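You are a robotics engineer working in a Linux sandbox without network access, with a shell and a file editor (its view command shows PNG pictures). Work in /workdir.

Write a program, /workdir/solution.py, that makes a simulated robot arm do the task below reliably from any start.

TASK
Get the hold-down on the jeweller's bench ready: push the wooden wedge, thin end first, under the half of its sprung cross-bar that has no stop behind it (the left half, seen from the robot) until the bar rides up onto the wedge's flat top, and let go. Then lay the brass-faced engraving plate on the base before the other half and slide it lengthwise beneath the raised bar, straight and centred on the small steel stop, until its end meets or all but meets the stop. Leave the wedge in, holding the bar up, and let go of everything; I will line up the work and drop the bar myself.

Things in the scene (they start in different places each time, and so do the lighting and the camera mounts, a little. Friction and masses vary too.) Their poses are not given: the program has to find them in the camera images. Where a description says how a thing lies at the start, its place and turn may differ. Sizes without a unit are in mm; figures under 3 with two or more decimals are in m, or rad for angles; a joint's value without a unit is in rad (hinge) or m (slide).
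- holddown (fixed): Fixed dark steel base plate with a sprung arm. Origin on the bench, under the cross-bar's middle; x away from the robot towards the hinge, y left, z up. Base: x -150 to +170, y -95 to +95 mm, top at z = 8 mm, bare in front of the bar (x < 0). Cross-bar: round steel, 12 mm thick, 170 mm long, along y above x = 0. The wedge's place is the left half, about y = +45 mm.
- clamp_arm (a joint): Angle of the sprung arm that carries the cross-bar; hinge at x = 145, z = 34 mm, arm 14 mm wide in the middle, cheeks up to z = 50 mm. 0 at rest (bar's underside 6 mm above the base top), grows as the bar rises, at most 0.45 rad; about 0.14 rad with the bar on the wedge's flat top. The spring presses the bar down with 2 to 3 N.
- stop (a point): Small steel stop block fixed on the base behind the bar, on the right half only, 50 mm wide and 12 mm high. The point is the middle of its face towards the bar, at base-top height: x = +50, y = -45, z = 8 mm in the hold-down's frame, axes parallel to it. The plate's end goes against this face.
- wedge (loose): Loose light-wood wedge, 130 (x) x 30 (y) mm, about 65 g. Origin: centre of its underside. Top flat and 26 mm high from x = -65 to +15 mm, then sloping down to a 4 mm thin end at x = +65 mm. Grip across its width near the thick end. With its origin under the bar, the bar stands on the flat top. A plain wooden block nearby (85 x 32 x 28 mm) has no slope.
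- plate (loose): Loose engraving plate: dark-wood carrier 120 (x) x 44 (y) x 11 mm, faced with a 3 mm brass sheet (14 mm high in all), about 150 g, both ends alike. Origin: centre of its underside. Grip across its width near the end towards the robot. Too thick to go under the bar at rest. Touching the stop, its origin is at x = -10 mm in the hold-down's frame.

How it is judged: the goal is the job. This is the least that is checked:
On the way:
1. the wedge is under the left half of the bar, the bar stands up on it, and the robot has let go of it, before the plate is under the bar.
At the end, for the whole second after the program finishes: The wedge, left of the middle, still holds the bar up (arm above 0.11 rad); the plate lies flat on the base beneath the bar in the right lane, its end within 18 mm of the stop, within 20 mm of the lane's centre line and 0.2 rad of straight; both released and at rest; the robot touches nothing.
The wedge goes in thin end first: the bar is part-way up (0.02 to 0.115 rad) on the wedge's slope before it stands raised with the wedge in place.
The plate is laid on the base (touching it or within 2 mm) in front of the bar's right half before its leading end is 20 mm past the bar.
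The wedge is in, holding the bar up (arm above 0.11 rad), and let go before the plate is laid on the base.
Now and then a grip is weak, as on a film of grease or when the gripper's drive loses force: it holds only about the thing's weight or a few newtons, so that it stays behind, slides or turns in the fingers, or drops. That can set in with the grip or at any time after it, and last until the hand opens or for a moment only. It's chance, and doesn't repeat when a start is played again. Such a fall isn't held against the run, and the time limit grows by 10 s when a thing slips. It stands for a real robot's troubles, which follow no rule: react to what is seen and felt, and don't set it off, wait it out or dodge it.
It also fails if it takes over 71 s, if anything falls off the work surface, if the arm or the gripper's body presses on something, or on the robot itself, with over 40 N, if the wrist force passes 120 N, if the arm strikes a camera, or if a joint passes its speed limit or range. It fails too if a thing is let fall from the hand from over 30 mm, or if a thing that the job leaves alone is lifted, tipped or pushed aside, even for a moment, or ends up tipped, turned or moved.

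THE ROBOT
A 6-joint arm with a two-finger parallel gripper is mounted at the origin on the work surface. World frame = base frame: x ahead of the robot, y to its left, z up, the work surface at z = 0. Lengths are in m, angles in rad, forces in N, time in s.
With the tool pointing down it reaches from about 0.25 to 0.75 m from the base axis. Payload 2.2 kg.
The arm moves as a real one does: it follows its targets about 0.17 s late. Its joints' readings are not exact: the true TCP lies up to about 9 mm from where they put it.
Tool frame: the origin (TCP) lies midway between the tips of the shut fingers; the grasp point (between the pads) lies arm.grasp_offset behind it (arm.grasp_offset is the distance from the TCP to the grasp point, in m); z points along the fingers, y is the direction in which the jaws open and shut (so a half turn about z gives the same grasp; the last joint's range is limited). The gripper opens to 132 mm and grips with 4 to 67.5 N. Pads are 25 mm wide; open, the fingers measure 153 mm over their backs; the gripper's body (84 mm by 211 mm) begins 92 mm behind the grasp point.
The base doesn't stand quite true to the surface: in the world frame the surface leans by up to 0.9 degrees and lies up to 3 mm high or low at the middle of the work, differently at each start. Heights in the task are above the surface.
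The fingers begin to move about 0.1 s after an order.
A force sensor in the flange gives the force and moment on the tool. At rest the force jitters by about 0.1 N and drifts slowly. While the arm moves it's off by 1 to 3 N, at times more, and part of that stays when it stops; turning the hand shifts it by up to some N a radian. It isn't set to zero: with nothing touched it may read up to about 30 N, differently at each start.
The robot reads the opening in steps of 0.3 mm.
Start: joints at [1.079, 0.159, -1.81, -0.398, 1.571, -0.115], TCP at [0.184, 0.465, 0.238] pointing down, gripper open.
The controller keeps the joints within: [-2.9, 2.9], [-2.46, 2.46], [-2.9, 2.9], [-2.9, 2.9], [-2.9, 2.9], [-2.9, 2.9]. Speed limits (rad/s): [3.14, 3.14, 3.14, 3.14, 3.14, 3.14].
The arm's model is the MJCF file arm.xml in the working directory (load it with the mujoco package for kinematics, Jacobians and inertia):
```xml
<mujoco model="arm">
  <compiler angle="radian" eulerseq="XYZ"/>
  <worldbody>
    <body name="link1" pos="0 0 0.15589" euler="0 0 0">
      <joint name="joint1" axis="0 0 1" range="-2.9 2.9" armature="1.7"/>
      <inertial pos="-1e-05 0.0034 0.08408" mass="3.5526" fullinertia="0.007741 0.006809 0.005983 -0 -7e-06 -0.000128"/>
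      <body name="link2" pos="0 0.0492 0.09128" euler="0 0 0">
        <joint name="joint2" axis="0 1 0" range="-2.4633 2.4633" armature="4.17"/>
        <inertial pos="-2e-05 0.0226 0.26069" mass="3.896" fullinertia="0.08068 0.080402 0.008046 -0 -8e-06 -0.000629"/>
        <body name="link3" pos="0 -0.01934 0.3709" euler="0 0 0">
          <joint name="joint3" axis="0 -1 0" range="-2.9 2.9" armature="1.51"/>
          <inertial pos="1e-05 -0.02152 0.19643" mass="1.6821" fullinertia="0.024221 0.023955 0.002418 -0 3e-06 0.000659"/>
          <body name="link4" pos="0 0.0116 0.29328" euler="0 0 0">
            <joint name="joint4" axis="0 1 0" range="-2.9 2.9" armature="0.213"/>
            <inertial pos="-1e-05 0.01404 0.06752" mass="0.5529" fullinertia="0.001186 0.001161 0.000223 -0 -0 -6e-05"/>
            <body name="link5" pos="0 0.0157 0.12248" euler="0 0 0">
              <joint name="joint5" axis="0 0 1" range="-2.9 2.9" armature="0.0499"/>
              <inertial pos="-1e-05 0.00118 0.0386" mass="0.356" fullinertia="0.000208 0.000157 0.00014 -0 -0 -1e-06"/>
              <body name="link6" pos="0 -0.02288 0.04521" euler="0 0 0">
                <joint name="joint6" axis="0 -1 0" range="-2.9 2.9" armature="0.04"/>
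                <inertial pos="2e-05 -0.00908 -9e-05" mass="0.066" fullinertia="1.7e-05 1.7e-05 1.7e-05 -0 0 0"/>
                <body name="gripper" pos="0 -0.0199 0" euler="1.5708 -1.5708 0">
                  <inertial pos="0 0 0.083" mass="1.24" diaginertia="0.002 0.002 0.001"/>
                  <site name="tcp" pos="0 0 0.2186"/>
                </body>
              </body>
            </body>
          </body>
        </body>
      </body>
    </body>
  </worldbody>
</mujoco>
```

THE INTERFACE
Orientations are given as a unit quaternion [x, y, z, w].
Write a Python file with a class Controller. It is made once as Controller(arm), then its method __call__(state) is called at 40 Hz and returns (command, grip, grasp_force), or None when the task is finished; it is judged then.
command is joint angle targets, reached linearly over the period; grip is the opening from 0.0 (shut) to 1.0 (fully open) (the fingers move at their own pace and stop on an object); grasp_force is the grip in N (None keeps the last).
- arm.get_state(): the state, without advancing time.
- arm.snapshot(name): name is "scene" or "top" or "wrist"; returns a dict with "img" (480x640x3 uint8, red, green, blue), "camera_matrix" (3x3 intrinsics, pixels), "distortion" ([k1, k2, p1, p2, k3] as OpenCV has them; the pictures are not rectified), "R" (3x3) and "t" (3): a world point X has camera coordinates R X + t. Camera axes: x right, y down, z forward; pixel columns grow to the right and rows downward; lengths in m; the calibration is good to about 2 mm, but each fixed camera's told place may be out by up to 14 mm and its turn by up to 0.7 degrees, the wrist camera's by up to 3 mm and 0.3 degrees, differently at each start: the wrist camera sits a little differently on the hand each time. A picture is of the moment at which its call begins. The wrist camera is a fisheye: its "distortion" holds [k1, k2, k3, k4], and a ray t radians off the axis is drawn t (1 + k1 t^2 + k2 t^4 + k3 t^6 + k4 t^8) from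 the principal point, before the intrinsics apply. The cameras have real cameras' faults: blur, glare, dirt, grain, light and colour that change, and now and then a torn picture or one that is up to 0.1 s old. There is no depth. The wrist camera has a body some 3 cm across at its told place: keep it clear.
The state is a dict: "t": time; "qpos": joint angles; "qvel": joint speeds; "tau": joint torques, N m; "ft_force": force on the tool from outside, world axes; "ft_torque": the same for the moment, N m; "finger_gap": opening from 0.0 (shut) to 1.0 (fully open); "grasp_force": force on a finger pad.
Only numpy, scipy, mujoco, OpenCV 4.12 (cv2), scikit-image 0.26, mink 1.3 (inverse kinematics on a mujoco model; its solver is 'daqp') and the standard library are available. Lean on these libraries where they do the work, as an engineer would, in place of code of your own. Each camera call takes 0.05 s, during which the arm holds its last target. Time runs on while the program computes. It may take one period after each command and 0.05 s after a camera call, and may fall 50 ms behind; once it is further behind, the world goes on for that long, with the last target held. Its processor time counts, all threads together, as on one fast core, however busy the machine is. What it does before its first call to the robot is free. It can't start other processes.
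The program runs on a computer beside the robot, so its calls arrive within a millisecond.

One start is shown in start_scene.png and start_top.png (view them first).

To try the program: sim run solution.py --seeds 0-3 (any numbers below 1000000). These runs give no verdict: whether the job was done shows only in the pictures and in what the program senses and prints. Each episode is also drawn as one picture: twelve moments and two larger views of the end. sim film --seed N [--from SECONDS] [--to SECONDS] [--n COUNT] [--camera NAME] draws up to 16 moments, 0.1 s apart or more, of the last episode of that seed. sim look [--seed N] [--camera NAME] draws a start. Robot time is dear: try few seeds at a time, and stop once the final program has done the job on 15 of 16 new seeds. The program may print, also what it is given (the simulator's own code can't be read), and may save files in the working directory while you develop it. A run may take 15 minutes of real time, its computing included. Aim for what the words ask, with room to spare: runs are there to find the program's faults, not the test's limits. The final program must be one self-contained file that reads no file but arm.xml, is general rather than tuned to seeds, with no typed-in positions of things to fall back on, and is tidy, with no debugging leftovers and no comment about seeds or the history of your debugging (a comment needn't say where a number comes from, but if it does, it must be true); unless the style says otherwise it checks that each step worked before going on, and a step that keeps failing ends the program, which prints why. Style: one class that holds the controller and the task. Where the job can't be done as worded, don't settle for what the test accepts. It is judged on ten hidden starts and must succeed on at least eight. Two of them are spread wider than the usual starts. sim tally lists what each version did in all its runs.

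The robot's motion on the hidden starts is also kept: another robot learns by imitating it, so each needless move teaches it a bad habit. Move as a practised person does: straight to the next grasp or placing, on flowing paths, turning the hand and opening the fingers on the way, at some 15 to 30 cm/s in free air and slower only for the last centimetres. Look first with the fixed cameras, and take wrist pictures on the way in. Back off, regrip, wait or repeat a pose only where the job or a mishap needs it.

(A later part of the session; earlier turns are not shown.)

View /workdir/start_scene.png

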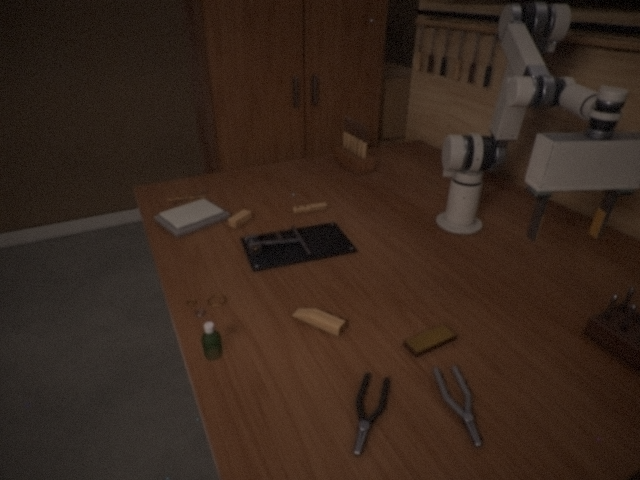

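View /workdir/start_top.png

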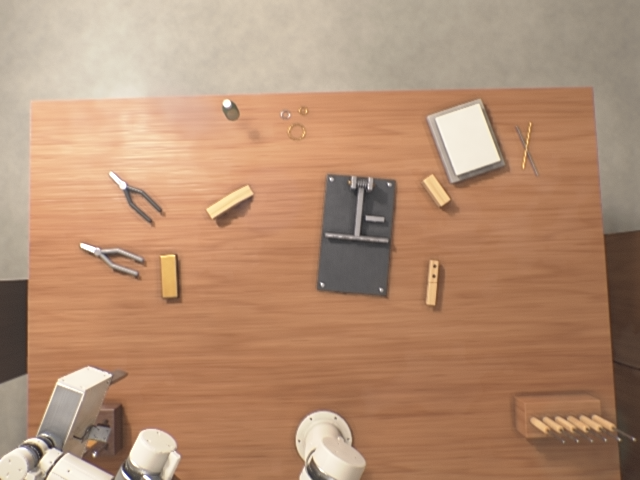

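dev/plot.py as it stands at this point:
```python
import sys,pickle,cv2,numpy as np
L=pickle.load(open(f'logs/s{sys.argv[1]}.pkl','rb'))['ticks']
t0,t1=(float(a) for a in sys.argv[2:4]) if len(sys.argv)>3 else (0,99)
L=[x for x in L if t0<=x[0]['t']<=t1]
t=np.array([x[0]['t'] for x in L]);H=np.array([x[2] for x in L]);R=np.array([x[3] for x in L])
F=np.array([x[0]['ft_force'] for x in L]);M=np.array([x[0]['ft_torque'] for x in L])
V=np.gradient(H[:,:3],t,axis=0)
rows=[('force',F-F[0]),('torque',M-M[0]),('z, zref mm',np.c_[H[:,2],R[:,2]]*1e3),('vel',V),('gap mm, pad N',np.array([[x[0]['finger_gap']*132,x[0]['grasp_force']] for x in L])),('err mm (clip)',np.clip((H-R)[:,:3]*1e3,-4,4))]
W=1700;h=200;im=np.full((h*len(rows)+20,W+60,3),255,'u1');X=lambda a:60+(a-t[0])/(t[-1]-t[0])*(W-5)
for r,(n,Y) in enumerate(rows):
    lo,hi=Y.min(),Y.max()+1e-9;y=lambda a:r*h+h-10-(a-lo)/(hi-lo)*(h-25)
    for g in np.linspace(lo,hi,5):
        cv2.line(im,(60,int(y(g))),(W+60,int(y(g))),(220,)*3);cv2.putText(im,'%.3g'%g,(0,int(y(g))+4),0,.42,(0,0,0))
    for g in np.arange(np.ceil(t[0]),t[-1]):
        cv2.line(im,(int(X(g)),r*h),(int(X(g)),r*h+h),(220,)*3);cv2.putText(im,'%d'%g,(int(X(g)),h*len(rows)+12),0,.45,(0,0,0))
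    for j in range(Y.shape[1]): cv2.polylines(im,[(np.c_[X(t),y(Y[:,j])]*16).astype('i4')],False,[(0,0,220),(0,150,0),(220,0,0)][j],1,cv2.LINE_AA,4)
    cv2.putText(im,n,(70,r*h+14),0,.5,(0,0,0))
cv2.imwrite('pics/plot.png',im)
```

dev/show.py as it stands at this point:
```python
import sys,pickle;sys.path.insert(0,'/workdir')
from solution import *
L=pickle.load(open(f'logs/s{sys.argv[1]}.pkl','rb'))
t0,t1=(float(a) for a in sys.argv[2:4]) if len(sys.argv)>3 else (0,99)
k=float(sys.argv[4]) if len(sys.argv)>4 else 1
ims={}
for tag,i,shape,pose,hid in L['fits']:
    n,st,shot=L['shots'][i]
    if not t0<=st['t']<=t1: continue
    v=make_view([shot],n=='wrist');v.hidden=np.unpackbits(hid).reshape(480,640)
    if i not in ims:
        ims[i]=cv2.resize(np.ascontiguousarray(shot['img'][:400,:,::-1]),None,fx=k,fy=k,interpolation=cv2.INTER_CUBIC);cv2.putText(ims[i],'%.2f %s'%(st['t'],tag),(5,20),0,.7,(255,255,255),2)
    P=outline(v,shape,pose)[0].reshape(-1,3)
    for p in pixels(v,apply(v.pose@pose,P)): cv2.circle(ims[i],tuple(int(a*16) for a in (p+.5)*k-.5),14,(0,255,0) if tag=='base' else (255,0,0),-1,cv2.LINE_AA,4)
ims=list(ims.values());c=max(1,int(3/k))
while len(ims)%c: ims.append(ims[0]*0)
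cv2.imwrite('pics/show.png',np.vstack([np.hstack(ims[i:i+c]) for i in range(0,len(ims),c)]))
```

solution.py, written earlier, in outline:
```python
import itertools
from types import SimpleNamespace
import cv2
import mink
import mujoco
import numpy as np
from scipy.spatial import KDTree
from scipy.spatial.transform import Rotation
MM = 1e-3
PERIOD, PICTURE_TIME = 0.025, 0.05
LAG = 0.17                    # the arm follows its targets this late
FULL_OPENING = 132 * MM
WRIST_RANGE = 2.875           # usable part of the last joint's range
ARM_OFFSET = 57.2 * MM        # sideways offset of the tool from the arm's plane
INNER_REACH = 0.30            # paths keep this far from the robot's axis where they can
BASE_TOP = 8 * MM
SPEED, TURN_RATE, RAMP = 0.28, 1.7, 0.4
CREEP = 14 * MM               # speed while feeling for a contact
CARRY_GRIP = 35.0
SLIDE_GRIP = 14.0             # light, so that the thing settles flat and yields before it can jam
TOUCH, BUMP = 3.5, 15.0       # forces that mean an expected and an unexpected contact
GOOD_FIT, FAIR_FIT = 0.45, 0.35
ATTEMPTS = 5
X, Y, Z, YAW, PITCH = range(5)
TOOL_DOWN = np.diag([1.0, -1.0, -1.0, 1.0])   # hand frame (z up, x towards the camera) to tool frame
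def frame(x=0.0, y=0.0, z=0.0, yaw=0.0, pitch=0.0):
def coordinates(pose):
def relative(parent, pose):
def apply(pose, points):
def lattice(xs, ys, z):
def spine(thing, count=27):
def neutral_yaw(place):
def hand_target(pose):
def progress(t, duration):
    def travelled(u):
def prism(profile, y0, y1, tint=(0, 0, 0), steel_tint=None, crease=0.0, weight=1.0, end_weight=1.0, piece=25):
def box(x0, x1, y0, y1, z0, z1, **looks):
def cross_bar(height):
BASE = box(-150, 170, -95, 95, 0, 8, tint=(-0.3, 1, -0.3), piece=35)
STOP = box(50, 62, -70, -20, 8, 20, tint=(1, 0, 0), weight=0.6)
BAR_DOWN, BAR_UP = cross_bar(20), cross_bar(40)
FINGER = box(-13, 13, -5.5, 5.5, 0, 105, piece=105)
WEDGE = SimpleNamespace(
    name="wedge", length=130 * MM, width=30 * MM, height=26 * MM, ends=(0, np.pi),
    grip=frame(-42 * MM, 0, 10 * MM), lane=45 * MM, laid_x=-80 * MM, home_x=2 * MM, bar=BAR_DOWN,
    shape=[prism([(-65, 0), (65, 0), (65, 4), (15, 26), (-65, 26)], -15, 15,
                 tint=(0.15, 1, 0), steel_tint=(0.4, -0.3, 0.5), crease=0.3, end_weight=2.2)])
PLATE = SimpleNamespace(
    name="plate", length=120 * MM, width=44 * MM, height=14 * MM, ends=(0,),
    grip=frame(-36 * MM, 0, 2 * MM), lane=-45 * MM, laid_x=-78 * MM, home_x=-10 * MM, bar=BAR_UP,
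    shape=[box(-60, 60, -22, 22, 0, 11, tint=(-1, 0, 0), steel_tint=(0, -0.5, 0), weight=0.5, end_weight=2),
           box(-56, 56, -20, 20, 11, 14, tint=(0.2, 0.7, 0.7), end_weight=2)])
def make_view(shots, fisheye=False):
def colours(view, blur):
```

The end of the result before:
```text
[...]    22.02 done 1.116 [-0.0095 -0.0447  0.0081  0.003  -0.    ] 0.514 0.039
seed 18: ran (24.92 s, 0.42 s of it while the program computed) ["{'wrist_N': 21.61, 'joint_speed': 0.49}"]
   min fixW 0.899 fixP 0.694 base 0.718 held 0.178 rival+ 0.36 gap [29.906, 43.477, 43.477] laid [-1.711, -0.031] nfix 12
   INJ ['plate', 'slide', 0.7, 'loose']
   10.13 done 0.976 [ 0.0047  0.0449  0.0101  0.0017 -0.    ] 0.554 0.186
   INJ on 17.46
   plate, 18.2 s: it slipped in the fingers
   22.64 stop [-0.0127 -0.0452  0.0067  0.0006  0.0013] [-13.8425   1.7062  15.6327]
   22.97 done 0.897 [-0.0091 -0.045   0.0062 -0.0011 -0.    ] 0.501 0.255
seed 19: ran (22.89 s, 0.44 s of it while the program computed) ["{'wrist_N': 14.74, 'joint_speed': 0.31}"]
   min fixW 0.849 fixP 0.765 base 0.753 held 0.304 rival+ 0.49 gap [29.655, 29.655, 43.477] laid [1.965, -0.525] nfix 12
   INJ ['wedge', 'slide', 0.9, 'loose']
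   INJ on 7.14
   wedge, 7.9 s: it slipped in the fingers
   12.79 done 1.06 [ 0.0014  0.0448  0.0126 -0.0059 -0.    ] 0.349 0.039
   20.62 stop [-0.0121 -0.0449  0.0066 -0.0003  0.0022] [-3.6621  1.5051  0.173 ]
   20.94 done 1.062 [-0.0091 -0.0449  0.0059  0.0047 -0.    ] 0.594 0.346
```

```bash
cd /workdir; awk '/^seed 14:/,/^seed 15:/' logs/out.txt | tail -32|cut -c1-130; awk '/^seed 15:/,/^seed 16:/' logs/out.txt | tail -28|cut -c1-130;awk '/^seed 17:/,/^seed 18:/' logs/out.txt | grep -A5 "fix plate"|cut -c1-130; python dev/plot.py 14 14 18; python dev/show.py 15 14.5 19
```

View /workdir/pics/plot.png

View /workdir/pics/show.png

```text
    9.82 done 0.985 [ 0.0025  0.0435  0.0108 -0.0012 -0.    ] 0.713 0.185
    11.12 fix plate 0.799 [ 0.5252 -0.3446  0.0121 -0.6827 -0.    ]
    11.37 fix plate 0.905 [ 0.5246 -0.3449  0.0096 -0.6687 -0.    ]
    11.62 fix plate 0.949 [ 0.5244 -0.3447  0.0085 -0.667  -0.    ]
    12.07 fix plate 0.949 [ 0.524  -0.3445  0.0075 -0.6659 -0.    ]
    12.74 closed 43.477 34.992 [ 0.0359  0.     -0.0022  0.0001  0.0003]
    12.74 carry [-0.0341 -0.0108] 0.046 0.12
    plate, 13.0 s: the grip has gone slack
    14.24 search 0.955 True [ 0.5237 -0.3448  0.007  -0.6672 -0.    ]
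    14.24 search 0.954 True [ 0.5238 -0.3449  0.0073 -0.6645 -0.    ]
    14.24 search 0.636 False [ 0.5688 -0.209   0.0202  0.1745 -0.    ]
    14.30 search 0.467 True [ 0.5553 -0.3697  0.008  -0.6703 -0.    ]
    14.30 search 0.323 False [ 0.6359 -0.2394  0.0003  0.0132 -0.    ]
    14.45 tips touched -0.586
    14.97 closed 43.729 36.907 [ 0.0345  0.0008  0.0006 -0.0001  0.0041]
    14.97 carry [-0.0342 -0.0105] 0.046 0.12
    15.53 held 1.056 [ 0.0004 -0.0005  0.0005  0.0105 -0.    ] 1.06 [ 0.      0.     -0.0002  0.     -0.0147]
    16.23 held 1.037 [-0.0001 -0.0001  0.0005  0.0019  0.    ] 1.074 [ 0.      0.      0.      0.     -0.0321]
    16.23 base 0.702 [ 0.5581 -0.1184  0.0009  0.1631 -0.    ]
    16.48 held 1.07 [ 0.0001  0.      0.0008 -0.      0.    ] 1.075 [-0.      0.      0.0001 -0.     -0.022 ]
    16.48 base 0.899 [ 0.5582 -0.1211  0.0031  0.1491 -0.    ]
    16.75 held 1.084 [ 0.0001  0.      0.0008  0.     -0.    ] 1.089 [ 0.      0.     -0.0001  0.     -0.0175]
    16.75 base 0.892 [ 0.5579 -0.1219  0.003   0.1419 -0.    ]
    17.43 laid 2.446
    plate, 17.4 s: the hand bumped into something
    18.02 search 1.084 True [ 0.4879 -0.1771  0.0133  0.14   -0.    ]
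    18.02 search 1.084 True [ 0.4879 -0.1771  0.0132  0.1396 -0.    ]
    18.07 search 0.537 True [ 0.5386 -0.0685 -0.0006  0.126  -0.    ]
    18.07 search 0.48 False [ 0.5679 -0.0224  0.0006  1.711  -0.    ]
    18.07 search 0.0 True [ 0.5791 -0.0895  0.011  -1.3963 -0.    ]
    LOG /workdir/logs/1799214224988165734.pkl
seed 15: ran (18.92 s, 0.52 s of it while the program computed)
    13.88 held 1.158 [ 0.0008  0.003  -0.0003 -0.0276  0.    ] 1.16 [-0.0001  0.      0.     -0.     -0.0123]
    14.38 held 1.195 [-0.0001 -0.     -0.0003  0.0021  0.    ] 1.196 [-0.0001  0.     -0.0002  0.     -0.0106]
    INJ on 14.43
    plate, 14.6 s: the grip has gone slack
    15.22 search 0.303 True [ 0.5206 -0.1072  0.0007 -0.2635 -0.    ]
    15.22 search 0.356 True [ 0.5614  0.0206  0.0038  0.0563 -0.    ]
    15.28 search 0.294 True [ 0.5973 -0.018   0.0124  1.3722 -0.    ]
    15.28 search 0.36 True [ 0.563   0.0218  0.0018  0.072  -0.    ]
    15.28 search 0.567 True [ 0.5714 -0.0787  0.0232  1.3527 -0.    ]
    16.10 search 0.597 True [ 0.5767 -0.0827  0.0051  1.3616 -0.    ]
    16.10 search 0.384 True [ 0.5631  0.0213  0.0008  0.0602 -0.    ]
    16.10 search 0.296 True [ 0.5968 -0.0148  0.0076  1.3652 -0.    ]
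    16.17 search 0.559 True [ 0.5615  0.0103  0.0013 -0.1947 -0.    ]
    16.17 search 0.187 False [ 0.6472  0.0405  0.0054  1.5424 -0.    ]
    17.34 fix plate 0.505 [ 0.5905 -0.081   0.0223  1.3712 -0.    ]
    17.62 fix plate 0.467 [ 0.5655 -0.0765  0.0204  1.338  -0.    ]
    17.89 fix plate 0.552 [ 0.5906 -0.082   0.0168  1.3656 -0.    ]
    18.17 fix plate 0.42 [ 0.5643 -0.0759  0.0148  1.3501 -0.    ]
    18.44 fix plate 0.574 [ 0.5908 -0.0812  0.0156  1.3722 -0.    ]
    18.72 fix plate 0.593 [ 0.5906 -0.0813  0.0155  1.3651 -0.    ]
    plate, 18.8 s: the hand bumped into something
    18.82 search 0.555 True [ 0.5905 -0.0813  0.0137  1.3731 -0.    ]
    18.82 search 0.538 True [ 0.5502  0.0102  0.0047 -0.1984 -0.    ]
    18.82 search 0.149 True [ 0.7634 -0.0269  0.0065  0.289   0.0912]
    18.82 search 0.299 True [ 0.6669 -0.013   0.0164 -0.1498 -0.    ]
    18.87 search 0.329 True [ 0.6127 -0.0045  0.0181 -0.2072 -0.    ]
    LOG /workdir/logs/1799214221244649987.pkl
seed 16: ran (25.33 s, 0.23 s of it while the program computed)
    15.27 fix plate 0.802 [ 0.5054  0.2412  0.0179 -0.0166 -0.    ]
    15.52 fix plate 0.869 [ 0.5051  0.242   0.0182 -0.0206 -0.    ]
    15.77 fix plate 0.851 [ 0.5049  0.2421  0.0175 -0.0236 -0.    ]
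    16.22 fix plate 0.869 [ 0.5043  0.2422  0.0151 -0.02   -0.    ]
    16.94 closed 39.205 46.886 [ 0.0349 -0.0004 -0.0029  0.0007  0.0037]
    16.94 carry [ 0. -0.] 0.048 0.44
    17.52 held 0.933 [-0.0017  0.0004 -0.0044 -0.0017  0.    ] 0.936 [-0.0001  0.     -0.0003  0.     -0.0202]
    18.04 held 0.995 [ 0.      0.0001 -0.0044 -0.0031 -0.    ] 1.003 [-0.0001 -0.     -0.0001 -0.     -0.0287]
    18.57 held 0.971 [-0.      0.0001 -0.0044 -0.0005  0.    ] 0.977 [-0.0001 -0.     -0.0001 -0.     -0.0233]
```

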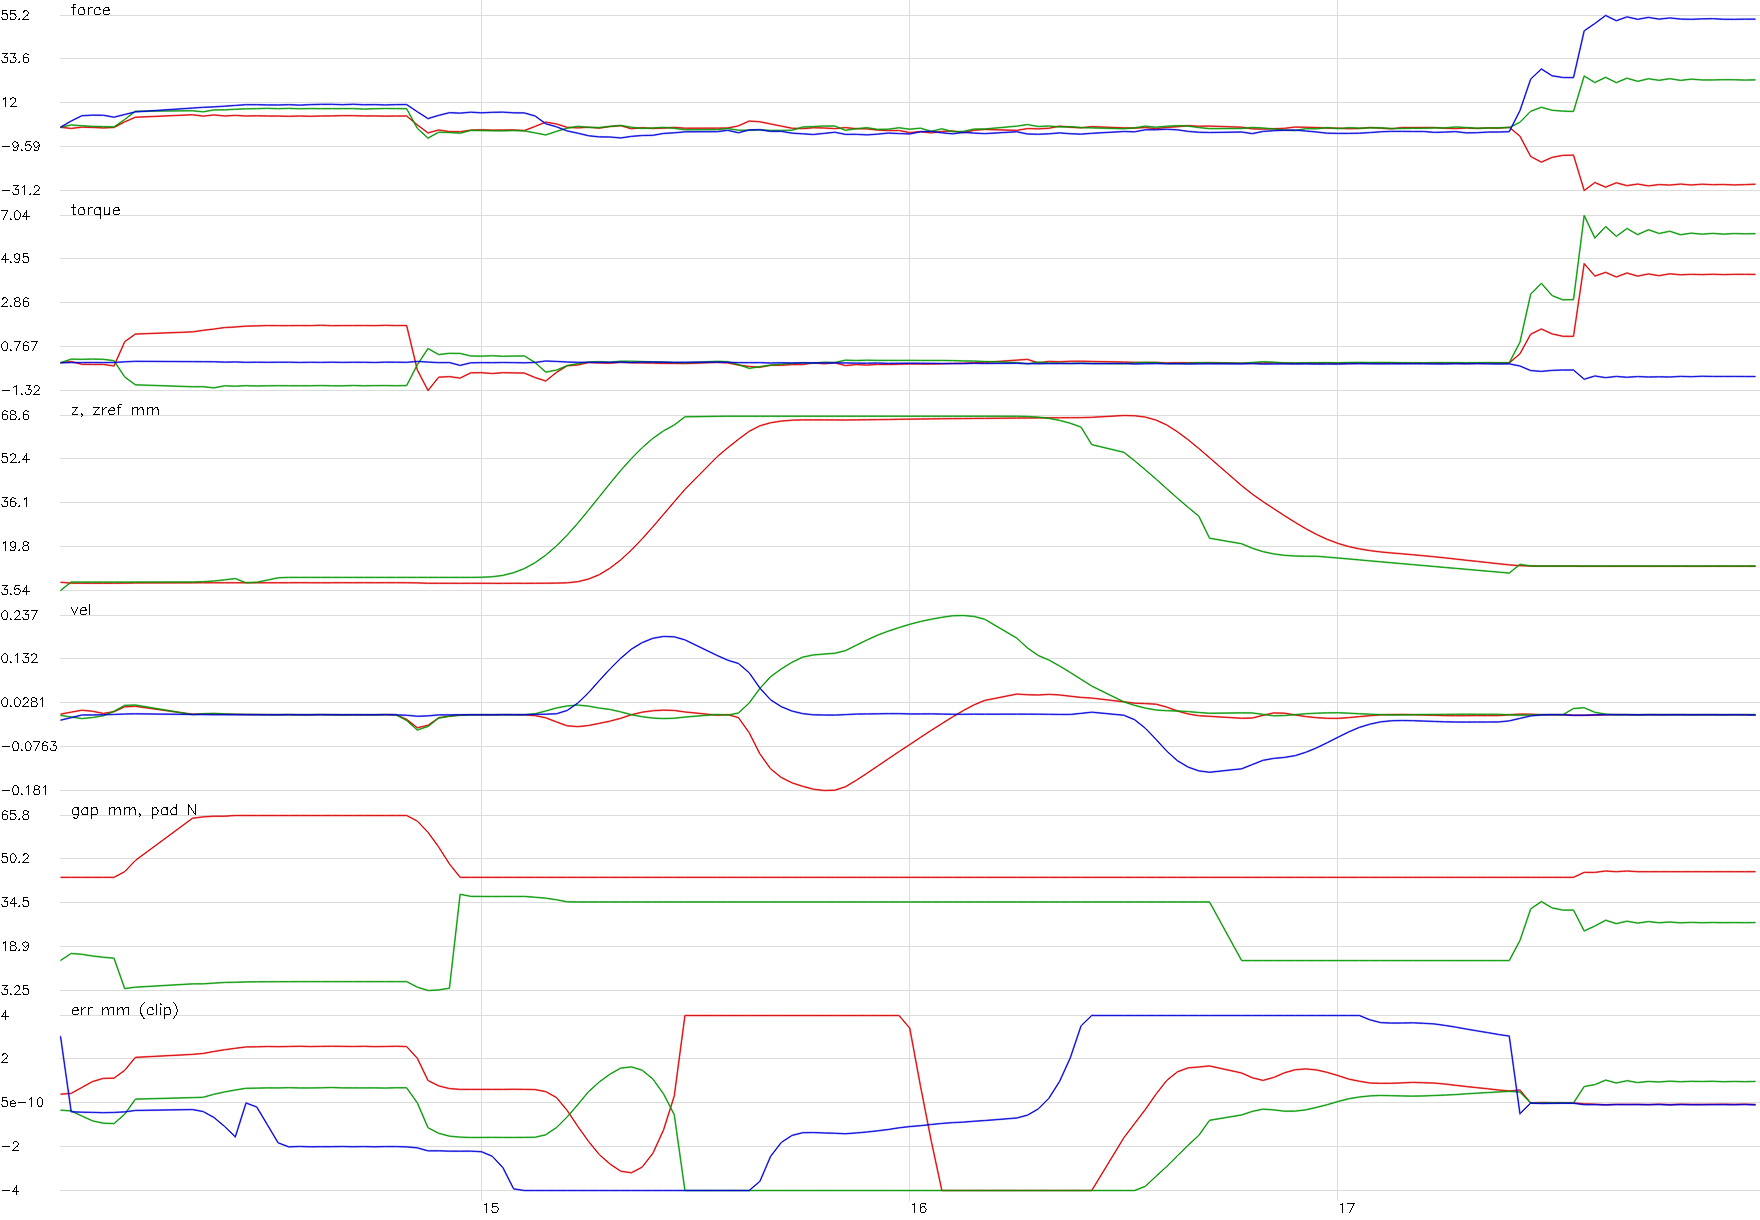

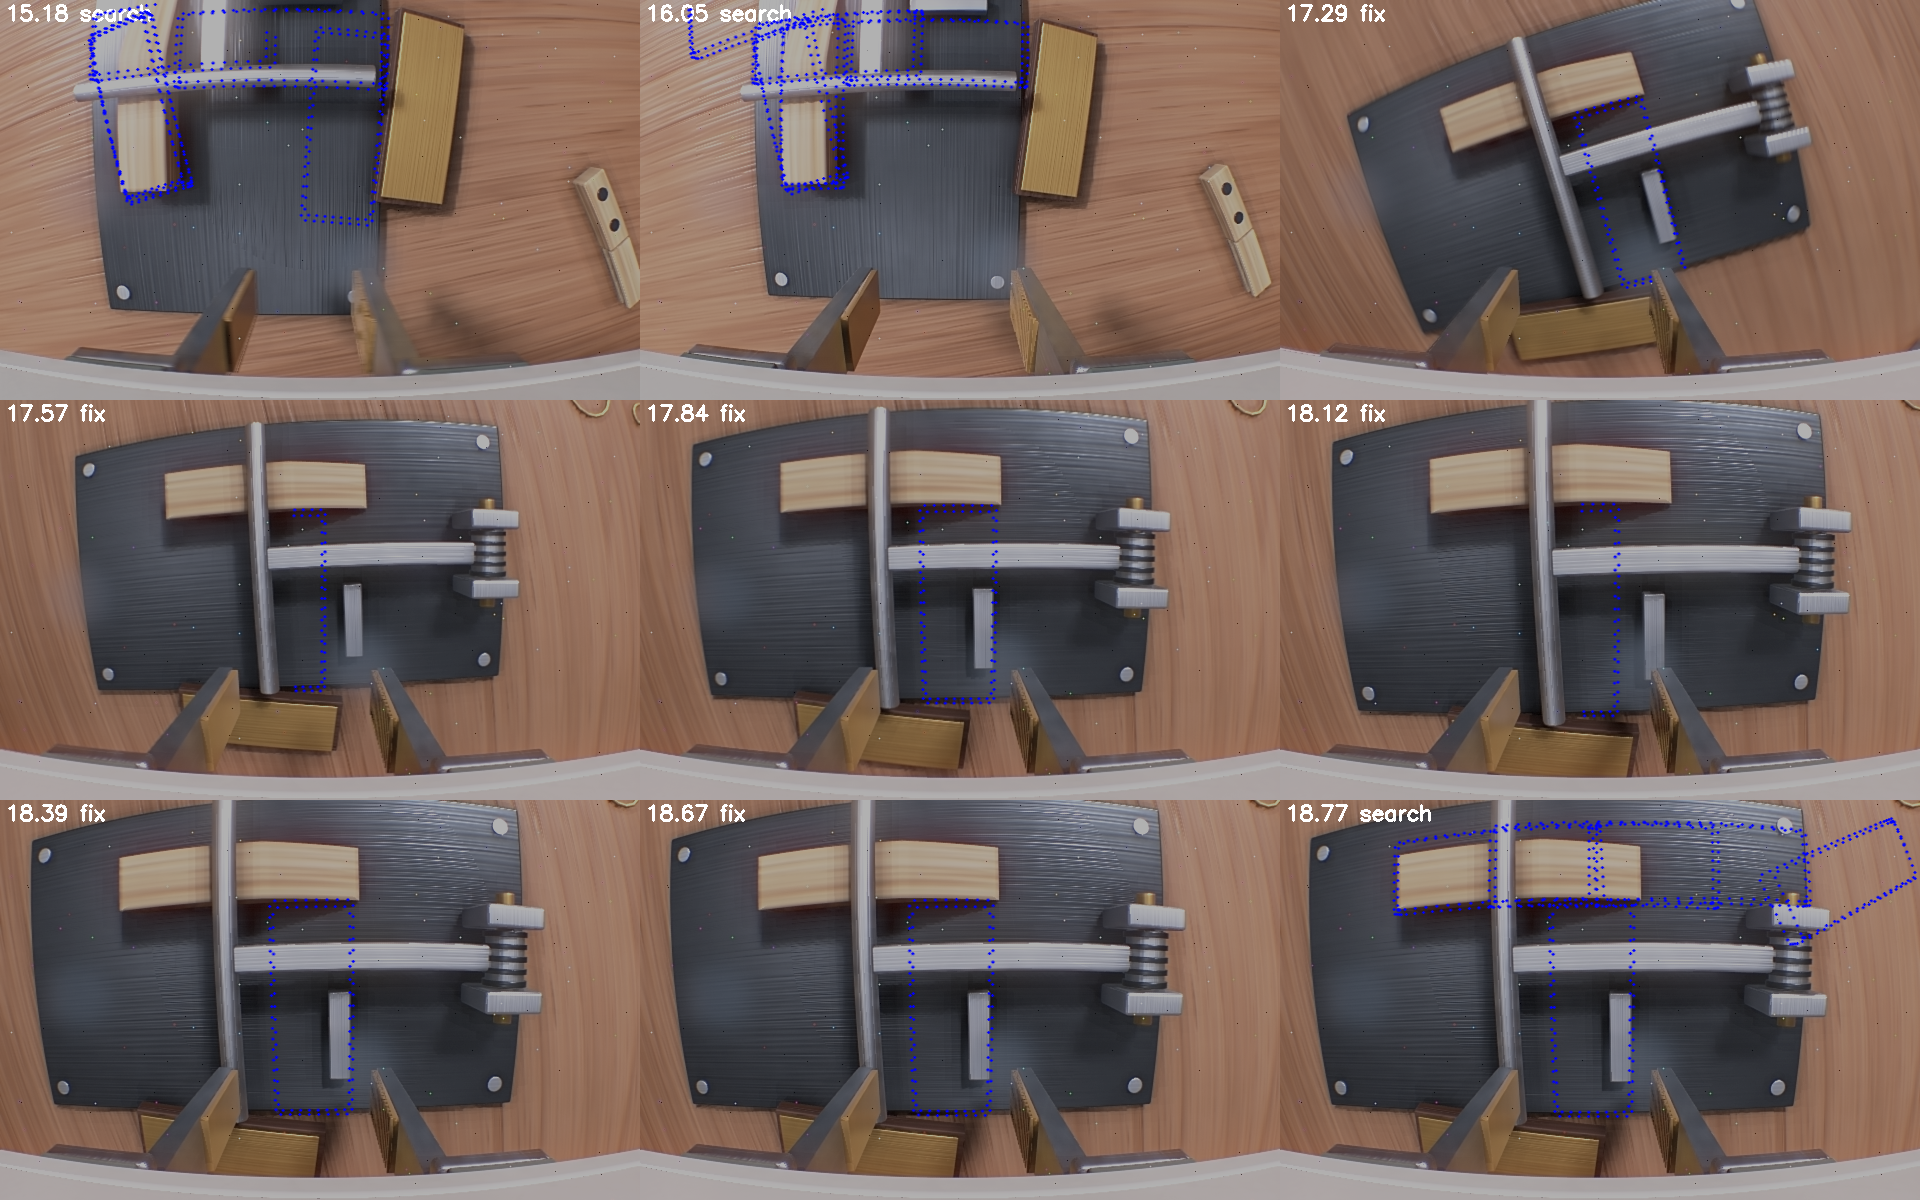

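```bash
cd /workdir; cat > dev/t6.py <<'E'
import sys,pickle;sys.path.insert(0,'/workdir')
from solution import *
np.set_printoptions(precision=2,suppress=True,linewidth=220)
L=pickle.load(open('logs/s17.pkl','rb'));T=[]
for tag,i,shape,pose,hid in L['fits']:
    n,st,shot=L['shots'][i]
    if tag!='fix' or st['t']<15: continue
    v=make_view([shot],True);v.hidden=np.unpackbits(hid).reshape(480,640)
    eye=np.linalg.inv(v.pose@pose)[:3,3];r=eye/eye[2]
    print([round(float(fit(v,shape,pose@frame(*(r*dz*MM)),[(np.eye(6)[0]*MM,3),(np.eye(6)[1]*MM,1)])[1]),2) for dz in range(-10,5)])
    im=cv2.resize(shot['img'][50:370,240:400,::-1],None,fx=3,fy=3,interpolation=cv2.INTER_CUBIC)
    for p in pixels(v,apply(v.pose@pose,outline(v,shape,pose)[0].reshape(-1,3))): cv2.circle(im,tuple(int(a*16) for a in (p-[240,50]+.5)*3-.5),20,(255,0,0),-1,cv2.LINE_AA,4)
    T.append(im)
cv2.imwrite('pics/f.png',np.hstack(T))
for s,r,h,ref,c in L['ticks']:
    if 16.1<s['t']<17: print('%.3f'%s['t'],'%.1f %.1f'%(s['finger_gap']*132,s['grasp_force']),h[:3]*1e3,round(ref[2]*1e3,1),s['ft_force'])
E
python dev/t6.py
```

View /workdir/pics/f.png

```text
[0.8, 0.81, 0.72, 0.73, 0.77, 0.76, 0.76, 0.76, 0.78, 0.8, 0.8, 0.78, 0.78, 0.77, 0.73]
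[0.77, 0.79, 0.69, 0.72, 0.77, 0.77, 0.8, 0.81, 0.84, 0.86, 0.87, 0.86, 0.85, 0.81, 0.79]
[0.74, 0.78, 0.8, 0.73, 0.74, 0.76, 0.78, 0.8, 0.81, 0.84, 0.85, 0.84, 0.83, 0.8, 0.75]
[0.66, 0.71, 0.77, 0.84, 0.87, 0.88, 0.87, 0.83, 0.82, 0.85, 0.87, 0.85, 0.8, 0.74, 0.66]
16.117 66.1 0.0 [471.48 243.41  32.49] 23.6 [13.8   1.29 -4.03]
16.142 66.1 0.0 [471.23 243.35  30.64] 23.5 [13.91  1.33 -3.97]
16.167 66.1 0.0 [470.92 243.29  29.  ] 23.5 [13.25  0.48 -3.83]
16.242 66.1 0.0 [470.08 243.11  25.74] 23.5 [13.89  1.03 -4.45]
16.267 66.1 0.0 [469.91 243.1   25.16] 23.2 [13.98  1.03 -4.34]
16.292 66.1 0.0 [469.79 243.09  24.78] 22.6 [13.64  0.81 -3.85]
16.317 66.1 0.0 [469.75 243.11  24.54] 21.5 [14.05  1.17 -3.84]
16.342 66.1 0.0 [469.74 243.15  24.37] 20.3 [14.    0.99 -3.49]
16.367 66.1 0.0 [469.77 243.21  24.21] 19.1 [14.15  0.94 -3.3 ]
16.392 66.1 0.0 [469.82 243.27  23.97] 18.1 [13.81  1.01 -2.88]
16.417 66.1 0.0 [469.86 243.31  23.56] 17.4 [13.88  1.02 -2.82]
16.442 66.1 0.0 [469.84 243.35  22.97] 17.2 [14.32  0.89 -2.78]
16.467 66.1 0.0 [469.75 243.33  22.19] 17.1 [14.25  0.81 -3.44]
16.492 66.1 0.0 [469.56 243.29  21.28] 17.1 [14.54  0.72 -3.91]
16.517 66.1 0.0 [469.29 243.22  20.35] 17.1 [13.66  0.72 -3.98]
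16.542 66.1 0.0 [468.97 243.13  19.46] 17.1 [13.64  1.12 -3.93]
16.567 66.1 0.0 [468.7  243.03  18.71] 17.1 [13.55  1.65 -4.16]
16.592 66.1 0.0 [468.46 242.97  18.11] 17.1 [13.29  1.13 -3.87]
16.617 66.1 0.0 [468.32 242.92  17.71] 17.1 [13.78  0.99 -3.99]
16.642 66.1 0.0 [468.25 242.91  17.44] 17.1 [13.9   1.12 -3.61]
16.667 66.1 0.0 [468.23 242.9   17.29] 17.1 [13.69  1.1  -3.39]
16.692 66.1 0.0 [468.26 242.94  17.23] 17.1 [13.86  1.19 -3.41]
16.717 66.1 0.0 [468.28 242.95  17.2 ] 17.1 [13.93  1.04 -3.41]
16.742 66.1 0.0 [468.33 242.96  17.21] 17.1 [14.09  1.13 -3.23]
16.767 64.1 0.0 [468.37 242.98  17.24] 17.1 [13.87  1.   -3.35]
16.792 59.8 0.0 [468.4  243.01  17.26] 17.1 [14.1   0.74 -3.4 ]
16.817 54.5 0.0 [468.4  243.    17.26] 17.1 [13.84  1.13 -3.38]
16.842 48.5 0.0 [468.41 243.01  17.26] 17.1 [14.01  0.93 -3.3 ]
16.867 42.2 9.5 [468.4  243.01  17.27] 17.1 [14.04  1.6  -3.48]
16.892 40.2 48.8 [468.63 243.1   17.47] 17.1 [12.83  1.93  1.69]
16.917 39.2 41.0 [469.09 243.24  17.95] 17.1 [12.52  1.99  0.34]
16.942 39.2 46.9 [469.32 243.34  17.93] 17.1 [14.14  1.2   0.68]
16.967 39.2 47.7 [469.36 243.34  17.96] 17.1 [13.17  0.3   1.79]
16.992 39.2 47.7 [469.37 243.35  17.97] 17.4 [12.85  0.47  2.04]
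```

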